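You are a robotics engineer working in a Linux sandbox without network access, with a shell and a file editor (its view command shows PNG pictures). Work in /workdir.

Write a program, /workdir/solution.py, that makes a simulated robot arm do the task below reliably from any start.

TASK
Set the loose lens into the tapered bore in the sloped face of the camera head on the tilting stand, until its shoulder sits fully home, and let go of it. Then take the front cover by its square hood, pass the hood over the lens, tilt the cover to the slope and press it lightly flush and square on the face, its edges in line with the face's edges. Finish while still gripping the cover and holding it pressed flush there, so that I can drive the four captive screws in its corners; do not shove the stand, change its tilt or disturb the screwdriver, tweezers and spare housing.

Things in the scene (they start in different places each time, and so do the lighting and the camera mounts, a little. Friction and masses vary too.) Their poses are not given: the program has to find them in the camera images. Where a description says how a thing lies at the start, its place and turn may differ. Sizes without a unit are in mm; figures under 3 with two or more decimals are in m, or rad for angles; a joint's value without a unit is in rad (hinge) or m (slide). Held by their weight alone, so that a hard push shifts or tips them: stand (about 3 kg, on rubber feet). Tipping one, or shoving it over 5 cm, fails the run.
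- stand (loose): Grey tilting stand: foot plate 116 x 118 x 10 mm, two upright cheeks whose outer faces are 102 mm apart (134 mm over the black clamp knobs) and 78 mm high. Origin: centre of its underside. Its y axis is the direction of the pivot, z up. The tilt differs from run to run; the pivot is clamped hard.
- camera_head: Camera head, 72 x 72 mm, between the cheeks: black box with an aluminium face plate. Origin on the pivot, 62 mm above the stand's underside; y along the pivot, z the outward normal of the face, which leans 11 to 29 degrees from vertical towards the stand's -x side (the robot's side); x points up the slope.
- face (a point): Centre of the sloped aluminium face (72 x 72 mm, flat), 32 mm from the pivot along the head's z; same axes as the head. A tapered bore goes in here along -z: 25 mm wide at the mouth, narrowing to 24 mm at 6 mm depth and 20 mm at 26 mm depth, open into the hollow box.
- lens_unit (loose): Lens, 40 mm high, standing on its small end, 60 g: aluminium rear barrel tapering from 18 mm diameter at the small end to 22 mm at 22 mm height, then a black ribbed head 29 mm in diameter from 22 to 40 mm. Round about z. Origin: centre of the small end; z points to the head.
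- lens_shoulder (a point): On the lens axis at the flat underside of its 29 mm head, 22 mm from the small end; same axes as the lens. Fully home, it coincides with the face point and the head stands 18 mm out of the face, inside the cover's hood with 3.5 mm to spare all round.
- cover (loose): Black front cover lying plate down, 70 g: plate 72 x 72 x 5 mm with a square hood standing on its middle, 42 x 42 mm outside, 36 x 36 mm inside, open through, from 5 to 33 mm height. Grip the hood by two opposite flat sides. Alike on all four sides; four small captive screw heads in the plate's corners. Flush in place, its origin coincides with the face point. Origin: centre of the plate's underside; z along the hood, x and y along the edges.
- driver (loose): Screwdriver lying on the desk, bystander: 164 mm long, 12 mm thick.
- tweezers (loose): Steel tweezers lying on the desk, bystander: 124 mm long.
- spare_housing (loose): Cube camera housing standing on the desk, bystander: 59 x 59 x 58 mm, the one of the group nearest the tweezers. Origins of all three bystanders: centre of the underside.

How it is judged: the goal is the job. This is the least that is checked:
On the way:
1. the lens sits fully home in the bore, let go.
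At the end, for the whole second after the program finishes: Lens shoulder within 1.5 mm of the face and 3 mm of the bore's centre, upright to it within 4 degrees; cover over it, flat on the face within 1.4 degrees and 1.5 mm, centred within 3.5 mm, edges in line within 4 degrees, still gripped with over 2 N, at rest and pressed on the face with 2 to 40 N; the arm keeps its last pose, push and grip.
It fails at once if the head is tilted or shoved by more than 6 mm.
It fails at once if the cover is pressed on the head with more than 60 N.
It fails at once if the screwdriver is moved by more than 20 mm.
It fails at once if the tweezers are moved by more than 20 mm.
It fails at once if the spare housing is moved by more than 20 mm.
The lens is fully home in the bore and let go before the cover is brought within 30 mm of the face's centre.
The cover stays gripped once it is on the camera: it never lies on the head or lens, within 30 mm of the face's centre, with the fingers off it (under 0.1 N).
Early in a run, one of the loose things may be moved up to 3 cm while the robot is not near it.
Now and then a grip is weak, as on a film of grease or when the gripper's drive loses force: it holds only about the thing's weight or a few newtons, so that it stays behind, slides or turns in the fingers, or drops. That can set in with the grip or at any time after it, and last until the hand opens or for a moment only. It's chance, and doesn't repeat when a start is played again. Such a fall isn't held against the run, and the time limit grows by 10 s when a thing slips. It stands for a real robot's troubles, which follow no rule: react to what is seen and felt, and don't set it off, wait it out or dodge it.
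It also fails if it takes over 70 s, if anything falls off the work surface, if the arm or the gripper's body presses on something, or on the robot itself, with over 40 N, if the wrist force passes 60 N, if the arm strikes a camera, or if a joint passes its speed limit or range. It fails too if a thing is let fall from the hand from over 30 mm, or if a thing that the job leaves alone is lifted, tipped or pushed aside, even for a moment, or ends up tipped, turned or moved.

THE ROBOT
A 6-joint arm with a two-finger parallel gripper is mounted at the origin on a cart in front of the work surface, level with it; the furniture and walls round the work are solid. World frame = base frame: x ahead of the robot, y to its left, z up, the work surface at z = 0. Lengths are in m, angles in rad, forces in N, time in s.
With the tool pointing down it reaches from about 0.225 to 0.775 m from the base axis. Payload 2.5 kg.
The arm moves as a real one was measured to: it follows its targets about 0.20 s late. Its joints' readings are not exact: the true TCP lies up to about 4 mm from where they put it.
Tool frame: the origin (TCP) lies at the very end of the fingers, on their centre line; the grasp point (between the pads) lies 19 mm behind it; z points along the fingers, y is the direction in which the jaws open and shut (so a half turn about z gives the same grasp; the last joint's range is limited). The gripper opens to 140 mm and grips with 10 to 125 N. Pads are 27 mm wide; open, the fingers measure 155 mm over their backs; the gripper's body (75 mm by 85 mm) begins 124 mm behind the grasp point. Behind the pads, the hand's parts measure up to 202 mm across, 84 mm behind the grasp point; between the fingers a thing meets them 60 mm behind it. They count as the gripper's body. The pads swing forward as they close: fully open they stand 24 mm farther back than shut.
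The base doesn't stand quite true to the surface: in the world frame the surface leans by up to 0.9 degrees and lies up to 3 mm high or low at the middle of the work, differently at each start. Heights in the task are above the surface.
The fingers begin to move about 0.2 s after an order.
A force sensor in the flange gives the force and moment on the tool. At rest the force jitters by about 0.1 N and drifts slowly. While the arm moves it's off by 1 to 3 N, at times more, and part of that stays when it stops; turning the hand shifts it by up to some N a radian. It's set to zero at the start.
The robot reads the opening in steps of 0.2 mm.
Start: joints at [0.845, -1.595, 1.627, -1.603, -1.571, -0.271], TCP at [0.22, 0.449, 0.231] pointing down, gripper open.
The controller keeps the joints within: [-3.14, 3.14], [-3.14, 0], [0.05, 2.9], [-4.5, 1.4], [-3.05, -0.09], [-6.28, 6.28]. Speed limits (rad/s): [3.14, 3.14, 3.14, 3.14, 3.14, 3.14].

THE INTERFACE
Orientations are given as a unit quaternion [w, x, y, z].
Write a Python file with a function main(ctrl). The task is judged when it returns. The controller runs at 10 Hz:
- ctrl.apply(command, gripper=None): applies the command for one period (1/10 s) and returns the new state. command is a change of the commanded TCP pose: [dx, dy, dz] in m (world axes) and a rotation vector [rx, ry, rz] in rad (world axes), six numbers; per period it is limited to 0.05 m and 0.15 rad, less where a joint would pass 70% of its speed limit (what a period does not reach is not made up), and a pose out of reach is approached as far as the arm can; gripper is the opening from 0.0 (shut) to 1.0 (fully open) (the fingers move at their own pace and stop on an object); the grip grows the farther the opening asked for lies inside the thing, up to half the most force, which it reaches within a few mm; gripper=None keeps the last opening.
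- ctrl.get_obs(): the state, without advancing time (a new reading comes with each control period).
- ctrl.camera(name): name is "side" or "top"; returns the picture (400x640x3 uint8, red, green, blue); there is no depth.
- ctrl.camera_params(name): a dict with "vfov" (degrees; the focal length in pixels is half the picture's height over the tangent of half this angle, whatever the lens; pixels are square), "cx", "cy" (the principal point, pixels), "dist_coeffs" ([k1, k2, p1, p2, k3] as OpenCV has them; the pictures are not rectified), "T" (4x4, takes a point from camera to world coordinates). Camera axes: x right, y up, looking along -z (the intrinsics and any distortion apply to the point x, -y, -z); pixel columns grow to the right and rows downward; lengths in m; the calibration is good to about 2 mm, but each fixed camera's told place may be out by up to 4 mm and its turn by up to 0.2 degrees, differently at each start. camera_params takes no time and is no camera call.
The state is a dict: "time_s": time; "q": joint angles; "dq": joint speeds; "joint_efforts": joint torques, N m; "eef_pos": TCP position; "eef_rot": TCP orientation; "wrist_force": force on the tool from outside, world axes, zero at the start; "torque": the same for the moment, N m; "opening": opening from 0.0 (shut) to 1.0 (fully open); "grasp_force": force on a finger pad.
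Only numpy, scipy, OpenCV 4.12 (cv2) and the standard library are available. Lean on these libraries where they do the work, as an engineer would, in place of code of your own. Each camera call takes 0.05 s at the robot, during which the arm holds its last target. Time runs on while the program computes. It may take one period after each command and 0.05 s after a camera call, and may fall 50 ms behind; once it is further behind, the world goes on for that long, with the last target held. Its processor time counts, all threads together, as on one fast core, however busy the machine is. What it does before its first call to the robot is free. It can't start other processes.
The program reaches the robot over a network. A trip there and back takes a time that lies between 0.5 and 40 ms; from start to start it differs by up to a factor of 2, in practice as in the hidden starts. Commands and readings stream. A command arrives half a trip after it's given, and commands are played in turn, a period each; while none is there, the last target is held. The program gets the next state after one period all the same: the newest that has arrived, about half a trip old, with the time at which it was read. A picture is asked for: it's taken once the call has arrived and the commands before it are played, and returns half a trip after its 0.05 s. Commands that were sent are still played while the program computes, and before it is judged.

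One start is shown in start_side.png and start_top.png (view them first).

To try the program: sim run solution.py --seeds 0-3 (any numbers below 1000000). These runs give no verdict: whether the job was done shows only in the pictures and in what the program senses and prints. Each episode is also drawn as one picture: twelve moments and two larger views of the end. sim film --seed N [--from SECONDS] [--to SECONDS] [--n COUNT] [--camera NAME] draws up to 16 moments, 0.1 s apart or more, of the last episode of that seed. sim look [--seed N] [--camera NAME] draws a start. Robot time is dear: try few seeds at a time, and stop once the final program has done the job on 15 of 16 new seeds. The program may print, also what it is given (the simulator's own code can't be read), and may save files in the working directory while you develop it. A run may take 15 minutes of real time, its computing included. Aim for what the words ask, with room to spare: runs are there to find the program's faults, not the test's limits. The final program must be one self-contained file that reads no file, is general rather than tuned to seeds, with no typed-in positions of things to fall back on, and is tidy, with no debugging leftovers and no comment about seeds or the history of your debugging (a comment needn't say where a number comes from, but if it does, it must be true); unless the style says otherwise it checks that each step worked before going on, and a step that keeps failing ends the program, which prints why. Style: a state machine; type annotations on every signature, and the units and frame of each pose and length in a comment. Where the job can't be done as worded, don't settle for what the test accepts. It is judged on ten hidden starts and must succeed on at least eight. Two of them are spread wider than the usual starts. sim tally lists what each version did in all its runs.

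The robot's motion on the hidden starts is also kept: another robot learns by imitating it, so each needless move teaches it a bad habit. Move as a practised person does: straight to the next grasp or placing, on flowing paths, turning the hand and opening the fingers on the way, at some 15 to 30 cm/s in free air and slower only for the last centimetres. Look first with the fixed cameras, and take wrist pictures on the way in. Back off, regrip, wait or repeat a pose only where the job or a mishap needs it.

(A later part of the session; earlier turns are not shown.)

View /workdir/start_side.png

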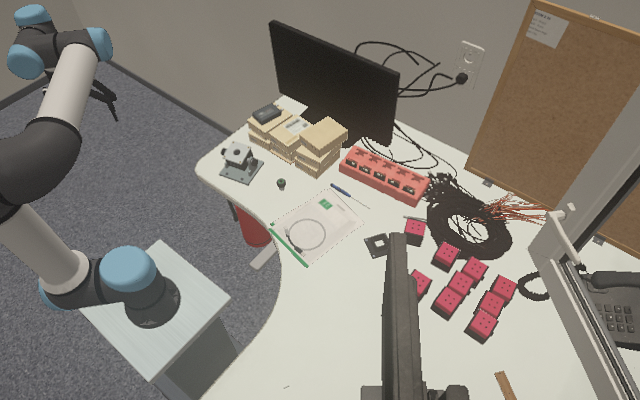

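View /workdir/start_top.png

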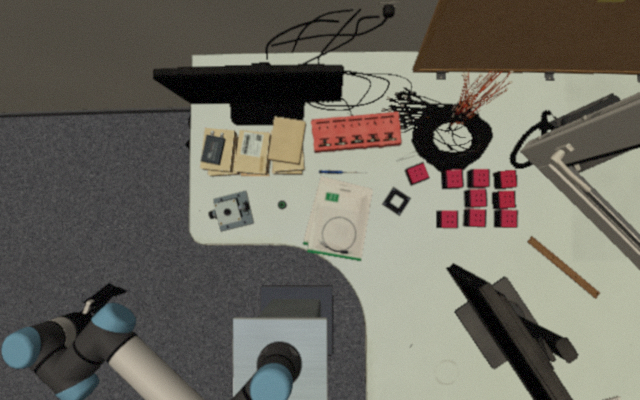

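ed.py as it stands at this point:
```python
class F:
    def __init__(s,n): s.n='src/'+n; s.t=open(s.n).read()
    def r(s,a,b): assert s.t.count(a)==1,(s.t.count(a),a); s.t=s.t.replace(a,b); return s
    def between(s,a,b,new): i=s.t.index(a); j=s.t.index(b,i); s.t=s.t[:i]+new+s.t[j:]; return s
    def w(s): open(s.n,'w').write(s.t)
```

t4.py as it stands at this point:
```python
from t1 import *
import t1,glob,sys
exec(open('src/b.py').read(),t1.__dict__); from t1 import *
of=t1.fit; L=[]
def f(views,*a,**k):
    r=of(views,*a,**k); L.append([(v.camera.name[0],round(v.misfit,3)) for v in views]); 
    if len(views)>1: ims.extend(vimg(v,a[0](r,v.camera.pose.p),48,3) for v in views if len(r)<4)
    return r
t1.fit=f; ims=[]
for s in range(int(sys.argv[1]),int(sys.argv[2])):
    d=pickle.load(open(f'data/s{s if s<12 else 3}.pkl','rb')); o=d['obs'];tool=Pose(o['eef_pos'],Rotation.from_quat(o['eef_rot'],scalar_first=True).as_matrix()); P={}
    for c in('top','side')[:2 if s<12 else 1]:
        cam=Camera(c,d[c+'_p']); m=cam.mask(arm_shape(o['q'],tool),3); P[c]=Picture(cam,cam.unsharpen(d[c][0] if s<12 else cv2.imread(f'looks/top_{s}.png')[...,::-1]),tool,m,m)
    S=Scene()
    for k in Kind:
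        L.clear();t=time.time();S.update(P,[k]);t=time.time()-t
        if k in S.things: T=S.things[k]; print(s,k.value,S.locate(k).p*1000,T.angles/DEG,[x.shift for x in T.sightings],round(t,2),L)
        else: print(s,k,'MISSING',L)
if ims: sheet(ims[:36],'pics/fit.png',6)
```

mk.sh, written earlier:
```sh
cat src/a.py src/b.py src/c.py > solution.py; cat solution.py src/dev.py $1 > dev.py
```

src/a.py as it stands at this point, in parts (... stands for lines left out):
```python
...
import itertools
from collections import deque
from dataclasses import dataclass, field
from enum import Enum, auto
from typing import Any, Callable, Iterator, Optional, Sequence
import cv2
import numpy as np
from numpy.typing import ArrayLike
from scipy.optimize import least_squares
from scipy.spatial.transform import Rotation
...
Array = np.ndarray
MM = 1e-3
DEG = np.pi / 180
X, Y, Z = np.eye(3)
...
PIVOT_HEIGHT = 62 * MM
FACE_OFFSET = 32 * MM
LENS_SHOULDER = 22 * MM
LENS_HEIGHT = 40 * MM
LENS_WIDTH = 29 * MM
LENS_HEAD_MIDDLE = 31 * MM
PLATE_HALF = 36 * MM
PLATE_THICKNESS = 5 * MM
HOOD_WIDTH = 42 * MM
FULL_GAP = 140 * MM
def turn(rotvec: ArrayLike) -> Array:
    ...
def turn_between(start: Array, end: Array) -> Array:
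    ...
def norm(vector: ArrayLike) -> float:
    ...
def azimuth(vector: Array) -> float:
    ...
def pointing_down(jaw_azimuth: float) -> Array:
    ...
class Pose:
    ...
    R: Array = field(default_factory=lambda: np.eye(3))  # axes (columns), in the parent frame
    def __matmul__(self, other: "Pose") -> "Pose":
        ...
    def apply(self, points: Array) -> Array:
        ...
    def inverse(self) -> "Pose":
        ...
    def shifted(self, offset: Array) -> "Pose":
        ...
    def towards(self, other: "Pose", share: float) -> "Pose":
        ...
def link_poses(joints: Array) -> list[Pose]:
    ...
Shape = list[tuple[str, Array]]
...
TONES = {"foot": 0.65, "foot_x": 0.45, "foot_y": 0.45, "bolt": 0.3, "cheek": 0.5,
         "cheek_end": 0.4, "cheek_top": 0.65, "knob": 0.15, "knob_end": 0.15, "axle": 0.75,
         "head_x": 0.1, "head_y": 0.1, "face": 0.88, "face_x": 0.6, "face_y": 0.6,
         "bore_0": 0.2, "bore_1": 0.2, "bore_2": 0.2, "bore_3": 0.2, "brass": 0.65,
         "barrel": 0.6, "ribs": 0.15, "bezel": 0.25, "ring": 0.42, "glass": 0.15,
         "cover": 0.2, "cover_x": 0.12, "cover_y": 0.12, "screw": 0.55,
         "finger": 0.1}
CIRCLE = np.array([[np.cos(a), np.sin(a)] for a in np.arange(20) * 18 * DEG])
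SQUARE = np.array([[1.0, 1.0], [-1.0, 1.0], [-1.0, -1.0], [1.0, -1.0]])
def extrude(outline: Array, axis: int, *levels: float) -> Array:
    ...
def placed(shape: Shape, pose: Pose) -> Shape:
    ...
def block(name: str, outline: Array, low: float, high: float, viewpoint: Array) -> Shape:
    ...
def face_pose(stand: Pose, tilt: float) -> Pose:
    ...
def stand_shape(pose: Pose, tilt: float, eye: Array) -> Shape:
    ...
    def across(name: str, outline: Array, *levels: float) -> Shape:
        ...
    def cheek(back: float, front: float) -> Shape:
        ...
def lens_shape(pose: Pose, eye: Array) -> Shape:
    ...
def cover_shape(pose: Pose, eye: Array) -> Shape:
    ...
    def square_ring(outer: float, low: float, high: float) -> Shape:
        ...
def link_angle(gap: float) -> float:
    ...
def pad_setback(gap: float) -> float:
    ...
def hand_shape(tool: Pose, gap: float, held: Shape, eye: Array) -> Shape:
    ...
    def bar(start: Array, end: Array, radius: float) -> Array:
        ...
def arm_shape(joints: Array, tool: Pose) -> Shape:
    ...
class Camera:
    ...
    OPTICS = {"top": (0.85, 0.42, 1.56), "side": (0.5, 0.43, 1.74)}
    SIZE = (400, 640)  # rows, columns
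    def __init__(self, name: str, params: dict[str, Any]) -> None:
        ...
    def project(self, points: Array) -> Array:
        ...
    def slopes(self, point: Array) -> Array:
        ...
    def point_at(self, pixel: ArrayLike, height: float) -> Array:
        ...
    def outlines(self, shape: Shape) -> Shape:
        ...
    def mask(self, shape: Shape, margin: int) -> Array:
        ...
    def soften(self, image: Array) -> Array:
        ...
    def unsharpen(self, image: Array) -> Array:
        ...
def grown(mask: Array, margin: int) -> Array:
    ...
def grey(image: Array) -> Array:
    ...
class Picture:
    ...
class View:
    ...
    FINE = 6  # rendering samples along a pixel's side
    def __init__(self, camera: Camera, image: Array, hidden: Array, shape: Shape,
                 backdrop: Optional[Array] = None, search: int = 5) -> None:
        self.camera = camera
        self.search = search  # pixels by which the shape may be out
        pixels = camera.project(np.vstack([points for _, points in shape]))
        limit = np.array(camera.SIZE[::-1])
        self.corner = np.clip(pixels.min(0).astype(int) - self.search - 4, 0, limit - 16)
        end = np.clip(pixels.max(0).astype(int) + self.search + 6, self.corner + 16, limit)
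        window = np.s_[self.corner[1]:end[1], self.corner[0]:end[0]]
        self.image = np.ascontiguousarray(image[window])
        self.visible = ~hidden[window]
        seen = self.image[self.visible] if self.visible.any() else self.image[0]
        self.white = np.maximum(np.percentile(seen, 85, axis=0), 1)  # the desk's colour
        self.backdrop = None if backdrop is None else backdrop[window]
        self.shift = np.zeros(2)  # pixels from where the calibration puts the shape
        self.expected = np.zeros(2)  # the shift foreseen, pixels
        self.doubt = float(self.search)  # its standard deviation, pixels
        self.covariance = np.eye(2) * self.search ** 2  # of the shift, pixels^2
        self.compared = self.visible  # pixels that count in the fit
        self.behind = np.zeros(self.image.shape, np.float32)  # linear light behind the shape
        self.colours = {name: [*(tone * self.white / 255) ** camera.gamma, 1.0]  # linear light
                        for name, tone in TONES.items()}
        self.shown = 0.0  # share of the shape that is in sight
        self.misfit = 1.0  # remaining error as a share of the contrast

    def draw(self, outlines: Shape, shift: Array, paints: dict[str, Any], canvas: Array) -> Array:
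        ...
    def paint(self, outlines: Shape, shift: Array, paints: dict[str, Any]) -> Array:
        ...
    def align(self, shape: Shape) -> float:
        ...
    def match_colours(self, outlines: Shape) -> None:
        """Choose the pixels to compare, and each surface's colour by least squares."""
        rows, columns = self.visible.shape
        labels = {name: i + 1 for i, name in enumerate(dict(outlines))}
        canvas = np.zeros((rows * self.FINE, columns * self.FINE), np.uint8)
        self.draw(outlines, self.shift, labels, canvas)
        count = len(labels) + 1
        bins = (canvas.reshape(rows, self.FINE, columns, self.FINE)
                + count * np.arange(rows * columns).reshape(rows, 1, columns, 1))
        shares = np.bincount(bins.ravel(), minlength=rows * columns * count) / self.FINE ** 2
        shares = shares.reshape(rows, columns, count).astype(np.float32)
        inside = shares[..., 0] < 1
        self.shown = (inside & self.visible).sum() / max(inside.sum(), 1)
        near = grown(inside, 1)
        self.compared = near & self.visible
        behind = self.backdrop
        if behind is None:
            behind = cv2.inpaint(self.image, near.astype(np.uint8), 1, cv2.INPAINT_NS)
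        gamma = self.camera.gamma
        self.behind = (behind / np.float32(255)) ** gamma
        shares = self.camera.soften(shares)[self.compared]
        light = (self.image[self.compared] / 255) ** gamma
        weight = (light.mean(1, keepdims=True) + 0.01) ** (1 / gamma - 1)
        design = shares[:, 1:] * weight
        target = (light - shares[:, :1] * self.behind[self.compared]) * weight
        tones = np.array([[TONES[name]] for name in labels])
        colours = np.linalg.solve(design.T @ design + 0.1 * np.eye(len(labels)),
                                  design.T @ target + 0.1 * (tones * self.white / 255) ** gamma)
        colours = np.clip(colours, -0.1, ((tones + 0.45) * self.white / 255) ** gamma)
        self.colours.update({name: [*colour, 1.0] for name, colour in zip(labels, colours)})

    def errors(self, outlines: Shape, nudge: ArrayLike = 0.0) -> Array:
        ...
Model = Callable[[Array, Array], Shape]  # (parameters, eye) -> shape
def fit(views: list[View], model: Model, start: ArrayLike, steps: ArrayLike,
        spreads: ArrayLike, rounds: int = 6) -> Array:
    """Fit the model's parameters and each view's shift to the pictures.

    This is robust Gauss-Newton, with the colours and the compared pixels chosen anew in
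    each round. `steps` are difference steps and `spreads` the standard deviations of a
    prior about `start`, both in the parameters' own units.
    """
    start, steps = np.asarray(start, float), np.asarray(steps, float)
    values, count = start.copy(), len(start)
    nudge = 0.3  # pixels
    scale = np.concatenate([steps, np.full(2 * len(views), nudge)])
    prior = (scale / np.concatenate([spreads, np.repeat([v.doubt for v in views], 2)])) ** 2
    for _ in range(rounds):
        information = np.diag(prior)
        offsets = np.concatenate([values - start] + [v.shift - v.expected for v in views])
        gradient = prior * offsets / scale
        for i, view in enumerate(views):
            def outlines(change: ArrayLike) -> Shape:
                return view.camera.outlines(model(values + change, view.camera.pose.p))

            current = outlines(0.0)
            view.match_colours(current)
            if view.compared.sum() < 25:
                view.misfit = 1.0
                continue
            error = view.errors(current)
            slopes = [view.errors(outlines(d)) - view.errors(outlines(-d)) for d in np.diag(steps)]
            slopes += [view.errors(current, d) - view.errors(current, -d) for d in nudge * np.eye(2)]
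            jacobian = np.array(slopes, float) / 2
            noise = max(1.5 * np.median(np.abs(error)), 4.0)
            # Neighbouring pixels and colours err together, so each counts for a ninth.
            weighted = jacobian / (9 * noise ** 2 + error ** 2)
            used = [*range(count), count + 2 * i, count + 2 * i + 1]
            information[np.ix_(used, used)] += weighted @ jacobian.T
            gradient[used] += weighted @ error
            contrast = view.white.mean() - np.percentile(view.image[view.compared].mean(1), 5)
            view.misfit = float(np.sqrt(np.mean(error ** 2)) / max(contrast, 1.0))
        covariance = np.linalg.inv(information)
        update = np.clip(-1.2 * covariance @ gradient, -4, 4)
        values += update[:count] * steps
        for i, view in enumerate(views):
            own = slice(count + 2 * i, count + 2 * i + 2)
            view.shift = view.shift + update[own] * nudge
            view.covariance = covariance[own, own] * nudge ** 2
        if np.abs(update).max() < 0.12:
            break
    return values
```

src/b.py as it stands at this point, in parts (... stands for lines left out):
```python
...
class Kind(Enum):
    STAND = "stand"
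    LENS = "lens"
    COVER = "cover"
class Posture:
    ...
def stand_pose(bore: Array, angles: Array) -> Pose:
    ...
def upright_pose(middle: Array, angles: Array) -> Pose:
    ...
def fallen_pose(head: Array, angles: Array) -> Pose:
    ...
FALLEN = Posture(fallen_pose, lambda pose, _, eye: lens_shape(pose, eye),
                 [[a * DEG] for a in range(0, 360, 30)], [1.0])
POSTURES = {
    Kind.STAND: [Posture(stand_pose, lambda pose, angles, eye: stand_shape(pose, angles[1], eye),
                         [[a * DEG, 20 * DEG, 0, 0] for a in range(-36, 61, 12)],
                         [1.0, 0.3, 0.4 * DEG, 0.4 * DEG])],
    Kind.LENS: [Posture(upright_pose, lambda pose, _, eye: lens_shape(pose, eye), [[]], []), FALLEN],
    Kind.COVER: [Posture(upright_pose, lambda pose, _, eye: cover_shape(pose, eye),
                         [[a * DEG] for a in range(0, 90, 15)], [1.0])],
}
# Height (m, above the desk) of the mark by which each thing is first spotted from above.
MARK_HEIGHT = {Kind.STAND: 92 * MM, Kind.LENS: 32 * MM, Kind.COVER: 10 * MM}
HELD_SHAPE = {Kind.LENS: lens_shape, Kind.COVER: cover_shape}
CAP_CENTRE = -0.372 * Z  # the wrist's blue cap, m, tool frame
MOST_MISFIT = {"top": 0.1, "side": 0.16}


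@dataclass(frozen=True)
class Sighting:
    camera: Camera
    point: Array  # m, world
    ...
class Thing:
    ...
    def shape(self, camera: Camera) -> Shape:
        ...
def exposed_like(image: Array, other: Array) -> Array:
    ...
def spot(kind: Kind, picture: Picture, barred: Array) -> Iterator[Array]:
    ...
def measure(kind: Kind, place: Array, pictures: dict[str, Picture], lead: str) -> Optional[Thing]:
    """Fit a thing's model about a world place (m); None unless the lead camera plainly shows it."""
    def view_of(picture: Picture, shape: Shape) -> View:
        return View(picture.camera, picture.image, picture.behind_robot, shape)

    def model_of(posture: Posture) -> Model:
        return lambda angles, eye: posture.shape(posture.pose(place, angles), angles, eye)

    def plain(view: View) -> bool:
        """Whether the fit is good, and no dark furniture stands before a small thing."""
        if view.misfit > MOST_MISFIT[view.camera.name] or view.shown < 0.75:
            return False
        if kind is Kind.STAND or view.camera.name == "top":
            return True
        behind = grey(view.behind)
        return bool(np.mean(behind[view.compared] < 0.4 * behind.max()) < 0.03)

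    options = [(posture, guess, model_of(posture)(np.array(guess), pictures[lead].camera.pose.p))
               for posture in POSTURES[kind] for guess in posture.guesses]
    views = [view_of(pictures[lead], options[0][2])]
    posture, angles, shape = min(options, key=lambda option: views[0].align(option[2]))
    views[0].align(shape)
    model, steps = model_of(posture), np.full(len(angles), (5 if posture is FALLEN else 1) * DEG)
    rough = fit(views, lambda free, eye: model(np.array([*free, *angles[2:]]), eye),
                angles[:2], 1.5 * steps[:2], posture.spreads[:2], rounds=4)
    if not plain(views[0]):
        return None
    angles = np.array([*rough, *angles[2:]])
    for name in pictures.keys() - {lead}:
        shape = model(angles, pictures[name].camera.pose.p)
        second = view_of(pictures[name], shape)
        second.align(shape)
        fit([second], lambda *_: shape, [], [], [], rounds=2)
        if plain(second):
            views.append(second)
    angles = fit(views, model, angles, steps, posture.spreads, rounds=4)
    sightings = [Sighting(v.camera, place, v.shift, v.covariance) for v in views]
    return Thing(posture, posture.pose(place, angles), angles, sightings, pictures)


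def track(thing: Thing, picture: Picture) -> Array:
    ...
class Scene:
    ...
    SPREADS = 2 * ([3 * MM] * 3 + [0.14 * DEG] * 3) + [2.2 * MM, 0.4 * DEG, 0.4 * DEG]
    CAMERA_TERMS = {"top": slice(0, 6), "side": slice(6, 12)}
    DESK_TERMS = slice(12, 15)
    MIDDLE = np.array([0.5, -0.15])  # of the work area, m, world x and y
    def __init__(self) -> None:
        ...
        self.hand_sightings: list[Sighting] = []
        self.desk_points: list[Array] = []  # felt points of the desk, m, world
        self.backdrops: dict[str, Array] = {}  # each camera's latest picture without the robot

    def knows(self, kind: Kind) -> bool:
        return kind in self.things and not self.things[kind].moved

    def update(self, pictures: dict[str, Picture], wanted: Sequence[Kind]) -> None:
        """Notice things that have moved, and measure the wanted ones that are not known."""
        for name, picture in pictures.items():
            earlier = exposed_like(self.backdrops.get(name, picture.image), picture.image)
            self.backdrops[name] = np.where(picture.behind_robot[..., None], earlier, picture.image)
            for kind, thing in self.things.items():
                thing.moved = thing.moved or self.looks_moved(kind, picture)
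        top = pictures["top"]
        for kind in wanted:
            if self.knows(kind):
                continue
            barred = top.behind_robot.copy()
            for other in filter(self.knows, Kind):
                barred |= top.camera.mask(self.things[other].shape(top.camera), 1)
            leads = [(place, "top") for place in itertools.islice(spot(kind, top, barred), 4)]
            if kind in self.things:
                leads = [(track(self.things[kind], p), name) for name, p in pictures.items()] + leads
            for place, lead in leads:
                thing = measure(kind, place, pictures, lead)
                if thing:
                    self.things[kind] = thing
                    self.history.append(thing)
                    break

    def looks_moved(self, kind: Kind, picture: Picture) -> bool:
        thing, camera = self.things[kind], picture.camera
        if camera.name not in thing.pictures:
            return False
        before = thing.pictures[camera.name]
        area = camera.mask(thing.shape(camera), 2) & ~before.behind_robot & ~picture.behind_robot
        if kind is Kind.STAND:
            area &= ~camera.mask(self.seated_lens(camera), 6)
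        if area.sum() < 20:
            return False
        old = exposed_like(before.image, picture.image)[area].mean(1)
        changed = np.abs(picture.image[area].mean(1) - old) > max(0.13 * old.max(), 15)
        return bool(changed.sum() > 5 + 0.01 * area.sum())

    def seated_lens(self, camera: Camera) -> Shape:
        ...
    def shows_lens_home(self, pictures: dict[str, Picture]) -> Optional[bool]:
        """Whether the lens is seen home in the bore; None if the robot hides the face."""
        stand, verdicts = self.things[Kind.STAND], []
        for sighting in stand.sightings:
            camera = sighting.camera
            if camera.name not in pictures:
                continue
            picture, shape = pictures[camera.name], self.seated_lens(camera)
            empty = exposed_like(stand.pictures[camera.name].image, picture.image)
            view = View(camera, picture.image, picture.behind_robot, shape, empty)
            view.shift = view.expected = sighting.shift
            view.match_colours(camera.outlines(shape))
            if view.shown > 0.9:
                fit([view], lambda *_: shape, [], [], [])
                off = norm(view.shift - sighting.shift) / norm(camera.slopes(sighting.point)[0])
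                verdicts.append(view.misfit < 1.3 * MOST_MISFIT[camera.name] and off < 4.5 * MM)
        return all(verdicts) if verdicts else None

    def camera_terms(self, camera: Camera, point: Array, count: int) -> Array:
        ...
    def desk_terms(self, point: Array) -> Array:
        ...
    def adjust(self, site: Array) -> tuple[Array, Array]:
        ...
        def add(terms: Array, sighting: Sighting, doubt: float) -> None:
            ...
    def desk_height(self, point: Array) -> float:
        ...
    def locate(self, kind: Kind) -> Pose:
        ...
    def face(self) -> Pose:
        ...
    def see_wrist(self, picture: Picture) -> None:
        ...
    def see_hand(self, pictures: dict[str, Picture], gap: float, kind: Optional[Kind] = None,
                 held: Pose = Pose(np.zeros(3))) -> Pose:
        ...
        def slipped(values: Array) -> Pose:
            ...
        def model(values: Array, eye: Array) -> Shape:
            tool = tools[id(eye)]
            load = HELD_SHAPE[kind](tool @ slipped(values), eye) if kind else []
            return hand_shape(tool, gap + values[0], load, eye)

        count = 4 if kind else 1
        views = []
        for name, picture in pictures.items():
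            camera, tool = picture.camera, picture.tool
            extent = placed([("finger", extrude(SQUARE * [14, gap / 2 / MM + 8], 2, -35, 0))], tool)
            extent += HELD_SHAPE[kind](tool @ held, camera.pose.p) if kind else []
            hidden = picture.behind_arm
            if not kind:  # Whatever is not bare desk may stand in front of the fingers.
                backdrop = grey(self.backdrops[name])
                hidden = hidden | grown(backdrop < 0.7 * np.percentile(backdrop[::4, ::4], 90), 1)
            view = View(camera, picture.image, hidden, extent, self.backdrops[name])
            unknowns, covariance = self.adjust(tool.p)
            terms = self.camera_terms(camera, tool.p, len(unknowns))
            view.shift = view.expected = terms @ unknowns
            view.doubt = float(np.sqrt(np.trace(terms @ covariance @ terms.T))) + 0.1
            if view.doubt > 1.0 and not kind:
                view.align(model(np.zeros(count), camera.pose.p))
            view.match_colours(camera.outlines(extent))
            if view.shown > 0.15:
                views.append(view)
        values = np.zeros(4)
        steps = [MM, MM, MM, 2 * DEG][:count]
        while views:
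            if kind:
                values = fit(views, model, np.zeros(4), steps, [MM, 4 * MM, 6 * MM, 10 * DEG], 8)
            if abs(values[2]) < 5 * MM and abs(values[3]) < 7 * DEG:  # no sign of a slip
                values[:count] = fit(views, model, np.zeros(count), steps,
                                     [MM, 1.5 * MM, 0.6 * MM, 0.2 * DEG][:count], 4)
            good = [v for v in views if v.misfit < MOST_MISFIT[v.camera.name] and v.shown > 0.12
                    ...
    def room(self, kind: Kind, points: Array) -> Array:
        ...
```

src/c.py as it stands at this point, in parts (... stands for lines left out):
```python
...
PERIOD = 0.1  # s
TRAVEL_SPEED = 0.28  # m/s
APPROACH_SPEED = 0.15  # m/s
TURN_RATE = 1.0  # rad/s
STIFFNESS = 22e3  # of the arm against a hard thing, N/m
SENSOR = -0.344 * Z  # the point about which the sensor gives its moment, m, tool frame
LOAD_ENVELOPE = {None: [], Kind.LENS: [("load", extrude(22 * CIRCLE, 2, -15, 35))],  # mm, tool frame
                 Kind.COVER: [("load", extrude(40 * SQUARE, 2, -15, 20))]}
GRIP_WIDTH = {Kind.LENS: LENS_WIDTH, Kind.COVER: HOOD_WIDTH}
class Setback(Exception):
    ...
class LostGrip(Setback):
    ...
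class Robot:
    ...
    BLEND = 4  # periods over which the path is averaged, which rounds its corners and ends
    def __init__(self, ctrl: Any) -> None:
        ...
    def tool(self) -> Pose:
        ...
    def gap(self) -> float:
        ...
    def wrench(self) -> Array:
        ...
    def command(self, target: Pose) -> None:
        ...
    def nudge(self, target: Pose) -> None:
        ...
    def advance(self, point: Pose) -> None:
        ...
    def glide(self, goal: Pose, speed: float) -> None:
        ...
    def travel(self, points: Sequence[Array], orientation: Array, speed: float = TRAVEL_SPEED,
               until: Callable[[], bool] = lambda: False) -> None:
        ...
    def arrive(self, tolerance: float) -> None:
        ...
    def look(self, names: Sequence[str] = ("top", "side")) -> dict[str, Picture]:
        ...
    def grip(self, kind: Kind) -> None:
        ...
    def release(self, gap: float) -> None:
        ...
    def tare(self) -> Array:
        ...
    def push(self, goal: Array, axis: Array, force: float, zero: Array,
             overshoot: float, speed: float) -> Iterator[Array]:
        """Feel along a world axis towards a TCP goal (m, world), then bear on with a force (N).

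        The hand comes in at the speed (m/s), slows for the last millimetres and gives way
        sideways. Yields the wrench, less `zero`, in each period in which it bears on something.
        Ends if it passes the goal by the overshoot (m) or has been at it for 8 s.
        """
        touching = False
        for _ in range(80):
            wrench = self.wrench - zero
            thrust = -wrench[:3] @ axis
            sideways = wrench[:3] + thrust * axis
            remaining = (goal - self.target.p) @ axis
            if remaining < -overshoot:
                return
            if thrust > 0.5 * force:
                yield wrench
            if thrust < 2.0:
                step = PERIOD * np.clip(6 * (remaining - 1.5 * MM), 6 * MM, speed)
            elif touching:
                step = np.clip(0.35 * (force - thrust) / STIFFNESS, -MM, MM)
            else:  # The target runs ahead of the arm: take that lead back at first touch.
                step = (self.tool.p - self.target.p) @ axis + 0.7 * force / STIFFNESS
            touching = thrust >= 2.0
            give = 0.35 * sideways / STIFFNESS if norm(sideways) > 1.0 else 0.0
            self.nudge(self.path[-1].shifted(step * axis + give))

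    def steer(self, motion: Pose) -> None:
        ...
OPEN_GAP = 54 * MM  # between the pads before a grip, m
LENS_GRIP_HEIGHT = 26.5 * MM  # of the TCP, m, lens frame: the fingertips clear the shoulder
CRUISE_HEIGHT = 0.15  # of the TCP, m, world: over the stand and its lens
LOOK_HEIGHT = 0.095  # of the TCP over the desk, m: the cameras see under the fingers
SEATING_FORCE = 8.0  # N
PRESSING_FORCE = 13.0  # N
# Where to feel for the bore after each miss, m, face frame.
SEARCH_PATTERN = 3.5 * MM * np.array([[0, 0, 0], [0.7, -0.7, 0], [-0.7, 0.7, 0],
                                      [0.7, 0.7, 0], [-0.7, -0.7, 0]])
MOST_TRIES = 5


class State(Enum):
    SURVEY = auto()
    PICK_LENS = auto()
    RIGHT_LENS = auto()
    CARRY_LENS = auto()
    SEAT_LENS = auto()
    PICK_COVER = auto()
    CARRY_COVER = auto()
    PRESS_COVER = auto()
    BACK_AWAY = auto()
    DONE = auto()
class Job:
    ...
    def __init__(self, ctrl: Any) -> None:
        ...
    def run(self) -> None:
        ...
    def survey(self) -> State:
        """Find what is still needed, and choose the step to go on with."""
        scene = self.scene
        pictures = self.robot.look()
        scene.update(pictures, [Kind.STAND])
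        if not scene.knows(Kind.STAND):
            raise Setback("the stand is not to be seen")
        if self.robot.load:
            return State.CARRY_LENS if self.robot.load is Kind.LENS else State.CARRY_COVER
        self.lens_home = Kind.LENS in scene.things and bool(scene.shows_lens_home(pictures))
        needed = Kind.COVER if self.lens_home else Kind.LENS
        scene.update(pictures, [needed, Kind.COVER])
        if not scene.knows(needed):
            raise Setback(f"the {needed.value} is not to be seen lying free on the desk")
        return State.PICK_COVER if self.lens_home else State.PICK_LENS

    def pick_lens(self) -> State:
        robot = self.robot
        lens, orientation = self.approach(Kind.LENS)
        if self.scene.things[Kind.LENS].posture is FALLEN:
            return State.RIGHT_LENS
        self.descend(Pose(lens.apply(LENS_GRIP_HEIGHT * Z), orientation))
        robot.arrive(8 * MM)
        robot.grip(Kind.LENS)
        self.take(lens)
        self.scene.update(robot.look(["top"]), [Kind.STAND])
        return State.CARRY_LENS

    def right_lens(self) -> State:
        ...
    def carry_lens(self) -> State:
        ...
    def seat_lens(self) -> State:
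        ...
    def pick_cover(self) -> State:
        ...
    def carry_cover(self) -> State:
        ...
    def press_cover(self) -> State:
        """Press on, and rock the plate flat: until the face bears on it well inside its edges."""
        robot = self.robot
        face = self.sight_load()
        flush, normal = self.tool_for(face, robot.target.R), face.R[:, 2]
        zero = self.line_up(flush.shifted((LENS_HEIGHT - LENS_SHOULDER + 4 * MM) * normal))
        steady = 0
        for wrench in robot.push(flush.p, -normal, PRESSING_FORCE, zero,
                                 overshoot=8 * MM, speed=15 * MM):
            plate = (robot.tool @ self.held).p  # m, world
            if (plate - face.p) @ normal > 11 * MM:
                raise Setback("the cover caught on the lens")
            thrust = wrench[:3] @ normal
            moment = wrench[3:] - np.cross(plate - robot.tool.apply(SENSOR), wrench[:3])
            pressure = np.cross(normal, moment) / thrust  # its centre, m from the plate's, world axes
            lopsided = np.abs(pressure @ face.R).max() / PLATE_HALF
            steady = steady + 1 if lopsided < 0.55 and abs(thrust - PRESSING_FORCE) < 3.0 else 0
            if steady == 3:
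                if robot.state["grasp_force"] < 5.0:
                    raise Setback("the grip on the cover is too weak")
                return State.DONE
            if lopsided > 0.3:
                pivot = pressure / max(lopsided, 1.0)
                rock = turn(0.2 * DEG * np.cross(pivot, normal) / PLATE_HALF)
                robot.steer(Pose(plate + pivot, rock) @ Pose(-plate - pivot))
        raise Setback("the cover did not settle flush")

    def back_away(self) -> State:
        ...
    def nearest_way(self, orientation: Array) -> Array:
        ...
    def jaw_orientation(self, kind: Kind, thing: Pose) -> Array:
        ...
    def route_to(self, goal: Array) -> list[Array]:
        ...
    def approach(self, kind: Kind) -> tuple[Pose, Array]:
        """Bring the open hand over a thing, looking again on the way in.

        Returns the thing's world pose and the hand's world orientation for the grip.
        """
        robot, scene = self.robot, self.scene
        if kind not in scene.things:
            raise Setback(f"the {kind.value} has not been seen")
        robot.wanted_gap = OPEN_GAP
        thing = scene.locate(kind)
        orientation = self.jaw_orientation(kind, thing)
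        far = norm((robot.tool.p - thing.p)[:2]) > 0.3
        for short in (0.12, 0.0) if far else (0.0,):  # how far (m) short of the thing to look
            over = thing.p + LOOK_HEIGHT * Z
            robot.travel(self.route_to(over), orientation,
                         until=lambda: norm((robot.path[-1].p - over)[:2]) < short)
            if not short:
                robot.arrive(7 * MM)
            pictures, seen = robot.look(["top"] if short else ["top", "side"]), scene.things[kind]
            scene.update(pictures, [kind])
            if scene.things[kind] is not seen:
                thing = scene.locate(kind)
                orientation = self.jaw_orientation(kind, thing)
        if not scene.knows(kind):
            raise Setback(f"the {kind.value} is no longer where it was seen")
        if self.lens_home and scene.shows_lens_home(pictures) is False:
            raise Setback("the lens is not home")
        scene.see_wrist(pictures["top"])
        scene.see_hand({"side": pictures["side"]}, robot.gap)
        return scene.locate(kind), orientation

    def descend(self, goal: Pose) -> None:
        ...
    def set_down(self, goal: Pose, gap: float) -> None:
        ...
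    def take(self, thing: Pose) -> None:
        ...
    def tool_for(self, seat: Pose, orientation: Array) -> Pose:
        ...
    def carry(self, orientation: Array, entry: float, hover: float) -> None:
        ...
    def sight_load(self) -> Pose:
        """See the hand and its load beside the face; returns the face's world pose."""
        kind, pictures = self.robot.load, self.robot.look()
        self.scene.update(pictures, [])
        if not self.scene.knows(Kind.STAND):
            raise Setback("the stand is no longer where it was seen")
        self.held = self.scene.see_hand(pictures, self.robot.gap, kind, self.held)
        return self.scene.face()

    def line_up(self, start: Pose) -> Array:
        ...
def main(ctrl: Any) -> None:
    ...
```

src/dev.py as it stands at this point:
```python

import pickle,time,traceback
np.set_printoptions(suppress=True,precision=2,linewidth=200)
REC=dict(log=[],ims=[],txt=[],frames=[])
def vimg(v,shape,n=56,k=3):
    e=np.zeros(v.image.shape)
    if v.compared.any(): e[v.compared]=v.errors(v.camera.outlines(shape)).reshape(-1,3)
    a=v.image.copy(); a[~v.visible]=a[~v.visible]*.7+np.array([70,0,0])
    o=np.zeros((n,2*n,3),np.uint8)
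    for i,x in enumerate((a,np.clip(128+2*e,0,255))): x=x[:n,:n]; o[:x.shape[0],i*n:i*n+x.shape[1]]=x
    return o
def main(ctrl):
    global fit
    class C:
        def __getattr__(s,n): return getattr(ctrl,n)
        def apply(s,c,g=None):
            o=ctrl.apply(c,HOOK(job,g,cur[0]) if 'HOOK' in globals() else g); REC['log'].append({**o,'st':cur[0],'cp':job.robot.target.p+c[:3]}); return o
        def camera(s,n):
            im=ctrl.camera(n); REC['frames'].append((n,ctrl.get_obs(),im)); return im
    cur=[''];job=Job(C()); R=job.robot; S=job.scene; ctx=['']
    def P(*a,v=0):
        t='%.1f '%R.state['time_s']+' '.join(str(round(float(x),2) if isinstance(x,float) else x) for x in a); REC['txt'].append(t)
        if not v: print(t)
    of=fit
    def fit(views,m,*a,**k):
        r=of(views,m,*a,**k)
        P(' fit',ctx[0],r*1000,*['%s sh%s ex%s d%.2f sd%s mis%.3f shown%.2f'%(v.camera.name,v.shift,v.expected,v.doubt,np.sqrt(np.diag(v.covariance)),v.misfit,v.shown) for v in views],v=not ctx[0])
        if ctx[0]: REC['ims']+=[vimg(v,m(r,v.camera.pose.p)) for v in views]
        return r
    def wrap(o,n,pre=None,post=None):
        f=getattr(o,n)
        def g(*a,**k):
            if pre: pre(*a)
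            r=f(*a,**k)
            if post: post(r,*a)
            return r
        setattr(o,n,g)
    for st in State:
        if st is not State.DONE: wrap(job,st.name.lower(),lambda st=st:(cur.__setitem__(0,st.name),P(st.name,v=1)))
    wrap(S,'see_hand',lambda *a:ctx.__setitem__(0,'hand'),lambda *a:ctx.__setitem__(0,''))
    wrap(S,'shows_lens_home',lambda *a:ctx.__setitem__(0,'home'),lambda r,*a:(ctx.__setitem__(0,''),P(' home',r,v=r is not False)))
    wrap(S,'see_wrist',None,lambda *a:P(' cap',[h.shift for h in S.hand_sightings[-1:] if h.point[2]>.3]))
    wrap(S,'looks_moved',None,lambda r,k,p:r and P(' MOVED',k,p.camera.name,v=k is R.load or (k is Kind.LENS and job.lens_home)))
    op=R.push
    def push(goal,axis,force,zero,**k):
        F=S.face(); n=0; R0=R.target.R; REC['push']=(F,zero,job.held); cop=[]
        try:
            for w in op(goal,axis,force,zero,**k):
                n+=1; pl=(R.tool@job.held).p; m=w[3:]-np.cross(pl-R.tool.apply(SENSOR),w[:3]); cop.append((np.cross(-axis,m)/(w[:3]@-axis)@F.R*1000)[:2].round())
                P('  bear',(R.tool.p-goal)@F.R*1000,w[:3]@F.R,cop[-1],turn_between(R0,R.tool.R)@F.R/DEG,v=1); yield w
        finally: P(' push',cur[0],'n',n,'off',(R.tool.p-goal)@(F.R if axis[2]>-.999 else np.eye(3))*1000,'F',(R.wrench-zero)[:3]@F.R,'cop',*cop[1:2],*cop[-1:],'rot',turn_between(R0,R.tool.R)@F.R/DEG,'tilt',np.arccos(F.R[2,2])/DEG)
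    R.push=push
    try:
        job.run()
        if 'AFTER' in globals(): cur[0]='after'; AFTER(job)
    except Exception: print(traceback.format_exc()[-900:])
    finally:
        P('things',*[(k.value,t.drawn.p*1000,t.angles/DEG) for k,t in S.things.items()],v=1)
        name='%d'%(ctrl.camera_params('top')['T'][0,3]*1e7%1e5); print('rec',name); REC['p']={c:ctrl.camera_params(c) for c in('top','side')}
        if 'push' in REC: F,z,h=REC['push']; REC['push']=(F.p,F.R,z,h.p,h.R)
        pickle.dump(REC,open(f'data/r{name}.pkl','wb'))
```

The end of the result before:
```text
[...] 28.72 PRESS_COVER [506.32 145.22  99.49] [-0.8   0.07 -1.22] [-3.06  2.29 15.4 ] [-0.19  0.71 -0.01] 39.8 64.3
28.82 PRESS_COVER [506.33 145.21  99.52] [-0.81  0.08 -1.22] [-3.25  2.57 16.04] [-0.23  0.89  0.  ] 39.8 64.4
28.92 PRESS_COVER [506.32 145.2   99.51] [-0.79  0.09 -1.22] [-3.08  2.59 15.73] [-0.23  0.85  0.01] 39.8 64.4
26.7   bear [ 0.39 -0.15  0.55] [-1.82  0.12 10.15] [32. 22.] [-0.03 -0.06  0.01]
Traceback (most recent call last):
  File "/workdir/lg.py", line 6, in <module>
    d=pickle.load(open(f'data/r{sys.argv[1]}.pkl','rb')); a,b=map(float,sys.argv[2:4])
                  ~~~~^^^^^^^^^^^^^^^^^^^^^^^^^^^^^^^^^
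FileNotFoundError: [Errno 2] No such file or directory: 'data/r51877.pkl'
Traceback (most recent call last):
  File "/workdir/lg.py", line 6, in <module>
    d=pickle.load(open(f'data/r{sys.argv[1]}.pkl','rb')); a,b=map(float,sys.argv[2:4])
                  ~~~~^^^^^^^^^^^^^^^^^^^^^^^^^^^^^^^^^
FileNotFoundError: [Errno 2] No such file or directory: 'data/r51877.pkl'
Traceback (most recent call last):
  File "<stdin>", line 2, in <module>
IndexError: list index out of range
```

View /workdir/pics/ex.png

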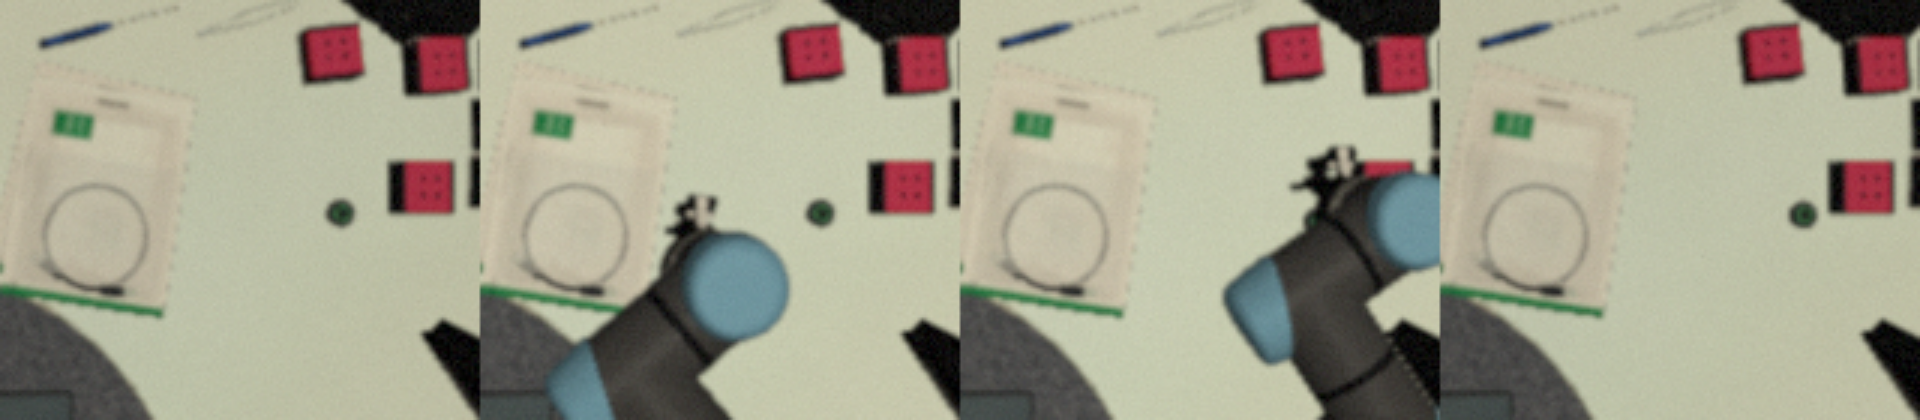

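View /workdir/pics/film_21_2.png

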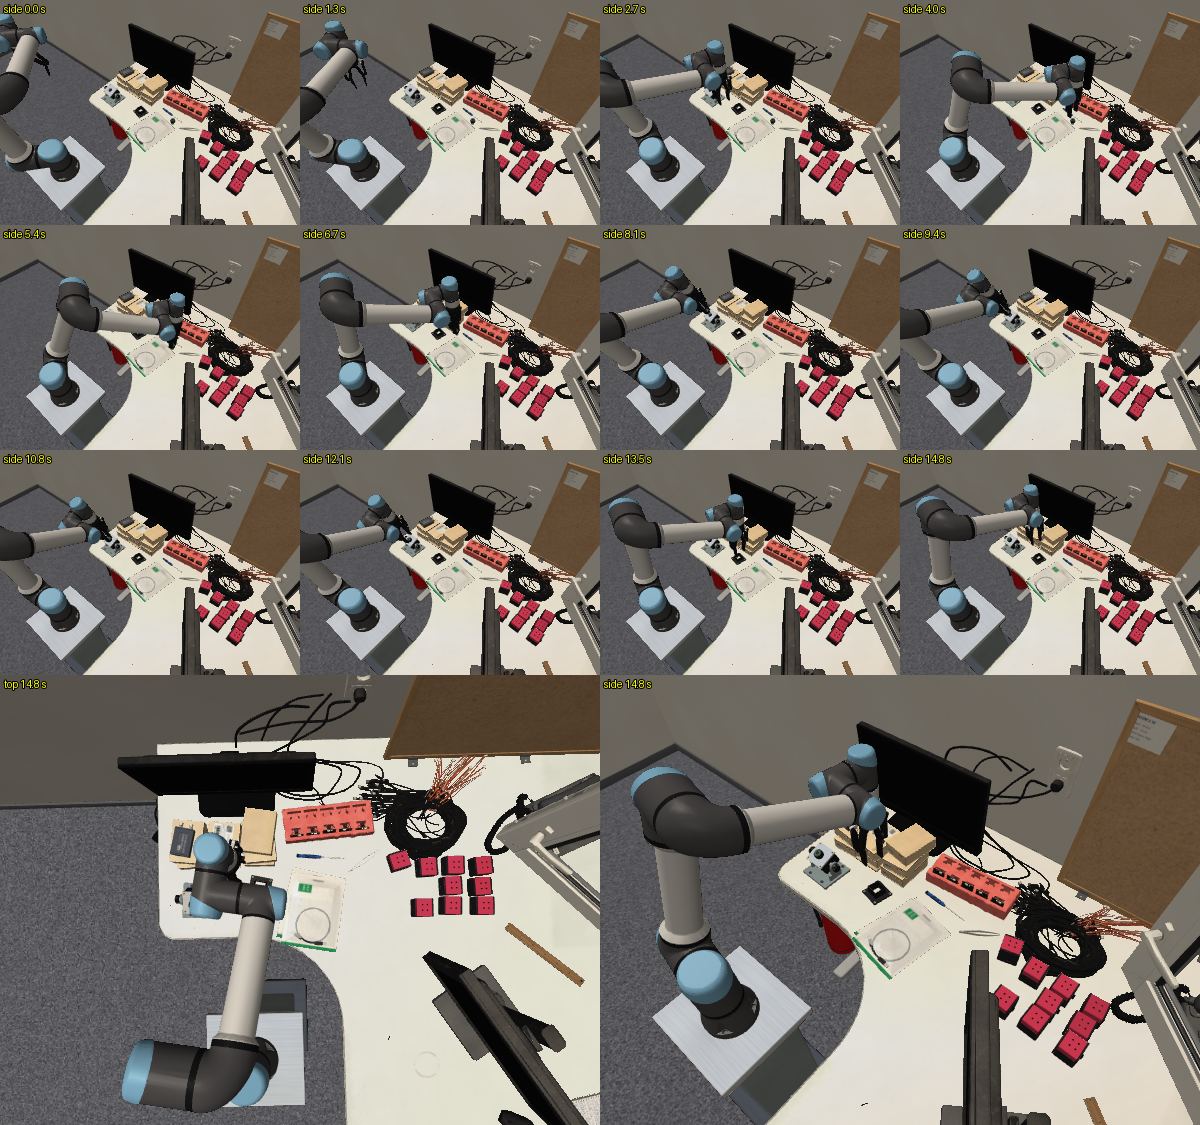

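```bash
cd /workdir; python3 - <<'E'
from ed import F
a=F('a.py')
a.r('''        self.shown = 0.0''','''        self.darkness = 0.0  # contrast of the darker part of the shape with the desk, 0 to 1
        self.shown = 0.0''')
a.r('''            contrast = view.white.mean() - np.percentile(view.image[view.compared].mean(1), 5)
''','''            contrast = view.white.mean() - np.percentile(view.image[view.compared].mean(1), 12)
            view.darkness = float(contrast / view.white.mean())
''')
a.w()
b=F('b.py')
b.between("    def plain(","    options = [",'''    def plain(view: View) -> bool:
        """Whether the fit is good and the thing dark, with no furniture standing before it."""
        if view.misfit > MOST_MISFIT[view.camera.name] or view.shown < 0.7 or view.darkness < 0.3:
            return False
        if kind is Kind.STAND:
            return True
        behind = grey(view.behind)
        if view.camera.name == "top":
            return view.darkness > 0.4
        return bool(np.mean(behind[view.compared] < 0.4 * behind.max()) < 0.03)

''')
b.r('''wanted: Sequence[Kind]) -> None:
        """Notice things that have moved, and measure the wanted ones that are not known."""
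''','''wanted: Sequence[Kind],
               anywhere: bool = False) -> None:
        """Notice what has moved; seek wanted things that are lost, near their places or anywhere."""
''')
b.between('        top = pictures["top"]\n        for kind in wanted',"    def looks_moved",'''        for kind in wanted:
            if self.knows(kind):
                continue
            for place, lead in self.leads(kind, pictures, anywhere):
                thing = measure(kind, place, pictures, lead)
                if thing:
                    self.things[kind] = thing
                    self.history.append(thing)
                    break

    def leads(self, kind: Kind, pictures: dict[str, Picture],
              anywhere: bool) -> list[tuple[Array, str]]:
        """World places (m) at which to look for a thing, each with the camera that suggests it."""
        if not anywhere:
            return [(track(self.things[kind], picture), name)
                    for name, picture in pictures.items() if kind in self.things]
        top = pictures["top"]
        barred = top.behind_robot.copy()
        for other in filter(self.knows, Kind):
            barred |= top.camera.mask(self.things[other].shape(top.camera), 1)
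        return [(place, "top") for place in itertools.islice(spot(kind, top, barred), 6)]

''')
b.r('MOST_MISFIT = {"top": 0.1, "side": 0.16}','''MOST_MISFIT = {"top": 0.08, "side": 0.14}  # of a thing on the desk
MOST_HAND_MISFIT = {"top": 0.12, "side": 0.17}  # of the hand, or of a thing before the stand''')
b.r("1.3 * MOST_MISFIT[","MOST_HAND_MISFIT[").r("if v.misfit < MOST_MISFIT[","if v.misfit < MOST_HAND_MISFIT[")
b.r("            if view.shown > 0.15:","            if view.shown > 0.1:").r("v.shown > 0.12","v.shown > 0.07")
b.w()
a=F('a.py')
a.r("cv2.inpaint(self.image, near.astype(np.uint8), 1,","cv2.inpaint(self.image, np.uint8(near | ~self.visible), 1,").w()
c=F('c.py')
c.r("scene.update(pictures, [Kind.STAND])","scene.update(pictures, [Kind.STAND], anywhere=True)").r("[needed, Kind.COVER])","[needed, Kind.COVER], anywhere=True)")
c.r('robot.look(["top"]), [Kind.STAND])','robot.look(["top"]), [Kind.STAND, Kind.COVER])')
c.r("scene.update(pictures, [kind])","scene.update(pictures, [kind] if self.lens_home else list(Kind))")
c.r("self.scene.update(pictures, [])","self.scene.update(pictures, [Kind.COVER] if kind is Kind.LENS else [])")
c.r('''        touching = False
''','''        heading = (goal - self.target.p) / ((goal - self.target.p) @ axis)
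        touching = False
''')
c.r("shifted(step * axis + give)","shifted(step * (axis if touching else heading) + give)")
c.r('''        zero = self.line_up(flush.shifted((LENS_HEIGHT - LENS_SHOULDER + 4 * MM) * normal))
        steady = 0
''','''        # Start over the lens, which leans on the bore's lower side (m, face frame).
        over = (0.7 * SEARCH_PATTERN[self.setbacks[State.PRESS_COVER]]
                + [-1.2 * MM, 0, LENS_HEIGHT - LENS_SHOULDER + 4 * MM])
        zero = self.line_up(flush.shifted(face.R @ over))
        leveller, steady = Leveller(), 0
''')
c.between("            pressure = np.cross","            if steady == 3",'''            pressure = (np.cross(normal, moment) / thrust @ face.R)[:2]  # its centre, m, face axes
            centred = np.abs(pressure).max() < 0.55 * PLATE_HALF
            steady = steady + 1 if centred and abs(thrust - PRESSING_FORCE) < 3.5 else 0
''')
c.between("            if lopsided > 0.3",'        raise Setback("the cover did not','''            pivot = plate + face.R[:, :2] @ np.clip(pressure, -PLATE_HALF, PLATE_HALF)
            rock = turn(np.cross(face.R[:, :2] @ leveller.step(pressure), normal))
            robot.steer(Pose(pivot, rock) @ Pose(-pivot))
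''')
c.r("class State(Enum):",'''class Leveller:
    """Rocks a plate off the edge it stands on: briskly until it lands, then gently."""

    def __init__(self) -> None:
        self.on_edge = np.ones(2, bool)  # along each axis of the face
        self.under_way = np.zeros(2)  # rad ordered that the arm has yet to turn

    def step(self, pressure: Array) -> Array:
        """Angles (rad) by which to ease the +x and +y edges, for a centre of pressure (m, face axes)."""
        lean = np.clip(pressure / PLATE_HALF, -1, 1)
        landed = self.on_edge & ((np.abs(lean) < 0.45) | (lean * self.under_way < 0))
        self.on_edge &= ~landed
        angles = lean * np.where(self.on_edge, 0.2, 0.06) * DEG - landed * self.under_way
        self.under_way = 0.45 * self.under_way + angles
        return angles


class State(Enum):''')
c.w()
d=F('dev.py')
d.r("    cur=[''];","    CP={c:ctrl.camera_params(c) for c in('top','side')}; name='%d'%(CP['top']['T'][0,3]*1e7%1e5); print('rec',name)\n    cur=[''];")
d.between("        name='%d'%(ctrl","        if 'push'","        REC['p']=CP\n")
d.r("v=not ctx[0])","v=1)").r("if h.point[2]>.3])","if h.point[2]>.3],v=1)")
d.r("wrap(S,'see_hand',lambda *a:ctx.__setitem__(0,'hand'),lambda *a:ctx.__setitem__(0,''))","""def sh(r,*a):
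        ctx[0]=''
        if len(a)>2: P(' held',(r.p-a[3].p)*1000,turn_between(a[3].R,r.R)[1]/DEG,[w for w in REC['txt'][-1].split() if w[:3] in('top','sid','mis','sho')])
    wrap(S,'see_hand',lambda *a:ctx.__setitem__(0,'hand'),sh)""")
d.w()
E
export OMP_NUM_THREADS=1 OPENBLAS_NUM_THREADS=1; python3 t4.py 0 24 | grep -c MISS; sh mk.sh; sim run dev.py --seeds 2,4,5,6
```

```text
72
seed 2: ran (22.71 s, 0.92 s of it while the program computed)
  peaks (forces smoothed over 0.04 s; joint_speed as a share of its limit): {'wrist_N': 22.6, 'joint_speed': 0.26}
  printed:
    rec 51877
    4.1  MOVED Kind.COVER top
    8.6  held [0.25 0.   0.64] -0.01 ['top', 'mis0.070', 'shown0.57', 'side', 'mis0.060', 'shown0.45']
    11.3  push SEAT_LENS n 3 off [ 0.24  0.13 -0.04] F [-5.22 -0.92 15.17] cop [ 8. -7.] [12. -3.] rot [ 0.01 -0.05  0.01] tilt 21.22
    15.2  push PICK_COVER n 1 off [ 0.33 -0.09  1.13] F [0.92 0.66 8.92] cop [ 45. -11.] rot [-0.01 -0.05  0.  ] tilt 21.22
    17.8  held [-0.56  0.   -0.05] 0.47 ['top', 'mis0.069', 'shown0.50', 'side', 'mis0.091', 'shown0.64']
    21.4  push PRESS_COVER n 13 off [0.32 0.1  0.98] F [-0.43  0.39 10.37] cop [40. 31.] [15.  1.] rot [ 0.26 -0.54  0.  ] tilt 21.22
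    The lens is home and the cover is held pressed flush.
seed 4: ran (23.4 s, 1.23 s of it while the program computed)
  peaks (forces smoothed over 0.04 s; joint_speed as a share of its limit): {'wrist_N': 18.14, 'joint_speed': 0.33}
  printed:
    rec 81467
    7.4  held [-0.88  0.   -0.69] 0.01 ['top', 'mis0.087', 'shown0.53', 'side', 'mis0.078', 'shown0.53']
    10.2  push SEAT_LENS n 4 off [ 0.13 -0.01  0.48] F [-2.88 -0.6   7.78] cop [21. 10.] [24.  4.] rot [ 0.   -0.03  0.  ] tilt 20.6
    14.7  push PICK_COVER n 1 off [ 0.12 -0.27  4.09] F [ 3.04  2.6  13.2 ] cop [-15. -25.] rot [-0.04 -0.02  0.01] tilt 20.6
    18.4  held [-3.2   0.   -0.81] 0.04 ['top', 'mis0.074', 'shown0.51', 'side', 'mis0.066', 'shown0.67']
    22.1  push PRESS_COVER n 15 off [0.25 0.08 1.98] F [-0.82  0.11 11.77] cop [24. 15.] [7. 7.] rot [ 0.21 -1.25  0.  ] tilt 20.6
    The lens is home and the cover is held pressed flush.
seed 5: ran (27.43 s, 0.8 s of it while the program computed)
  peaks (forces smoothed over 0.04 s; joint_speed as a share of its limit): {'wrist_N': 27.66, 'joint_speed': 0.23}
  printed:
    rec 90461
    2.5  MOVED Kind.LENS top
    7.5  held [0.21 0.   0.12] 0.1 ['top', 'mis0.061', 'shown0.41', 'side', 'mis0.055', 'shown0.37']
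    13.3  push SEAT_LENS n 3 off [ 0.14 -0.01 -3.09] F [-0.54 -0.04  4.13] cop [ 3. -8.] [23.  1.] rot [-0.   -0.03 -0.  ] tilt 12.78
    18.6  push PICK_COVER n 1 off [ 0.1  -0.09 -0.23] F [0.28 1.35 5.79] cop [23. -6.] rot [-0.02 -0.02  0.  ] tilt 12.78
    22.4  held [-4.53  0.    1.63] 0.03 ['top', 'mis0.076', 'shown0.43', 'side', 'mis0.126', 'shown0.55']
    26.1  push PRESS_COVER n 19 off [0.45 0.14 4.99] F [ 0.05 -0.06 11.47] cop [-21. -32.] [ 5. -3.] rot [-1.94  0.1  -0.  ] tilt 12.78
    The lens is home and the cover is held pressed flush.
seed 6: ran (24.34 s, 0.93 s of it while the program computed)
  peaks (forces smoothed over 0.04 s; joint_speed as a share of its limit): {'wrist_N': 20.6, 'joint_speed': 0.33}
  printed:
    rec 25833
    9.6  held [-0.21  0.   -1.17] 0.01 ['top', 'mis0.073', 'shown0.69', 'side', 'mis0.059', 'shown0.80']
    12.6  push SEAT_LENS n 3 off [-0.    0.04 -0.95] F [-1.78 -0.53  6.99] cop [12.  6.] [ 2. 18.] rot [-0.   -0.01  0.01] tilt 27.12
    16.2  push PICK_COVER n 1 off [-0.04  0.02  2.74] F [1.85 1.33 8.83] cop [ -2. -10.] rot [0.   0.01 0.  ] tilt 27.12
    18.8  held [-1.78  0.    0.17] 0.0 ['top', 'mis0.067', 'shown0.65', 'side', 'mis0.083', 'shown0.77']
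    23.0  push PRESS_COVER n 19 off [0.41 0.13 0.46] F [-1.39  0.09 15.96] cop [27.  6.] [-10.   0.] rot [ 0.02 -1.1   0.01] tilt 27.12
    The lens is home and the cover is held pressed flush.
seed 2 drawn, picture: /workdir/pics/film_25_2.png
seed 4 drawn, picture: /workdir/pics/film_25_4.png
seed 5 drawn, picture: /workdir/pics/film_25_5.png
seed 6 drawn, picture: /workdir/pics/film_25_6.png
4 run
```

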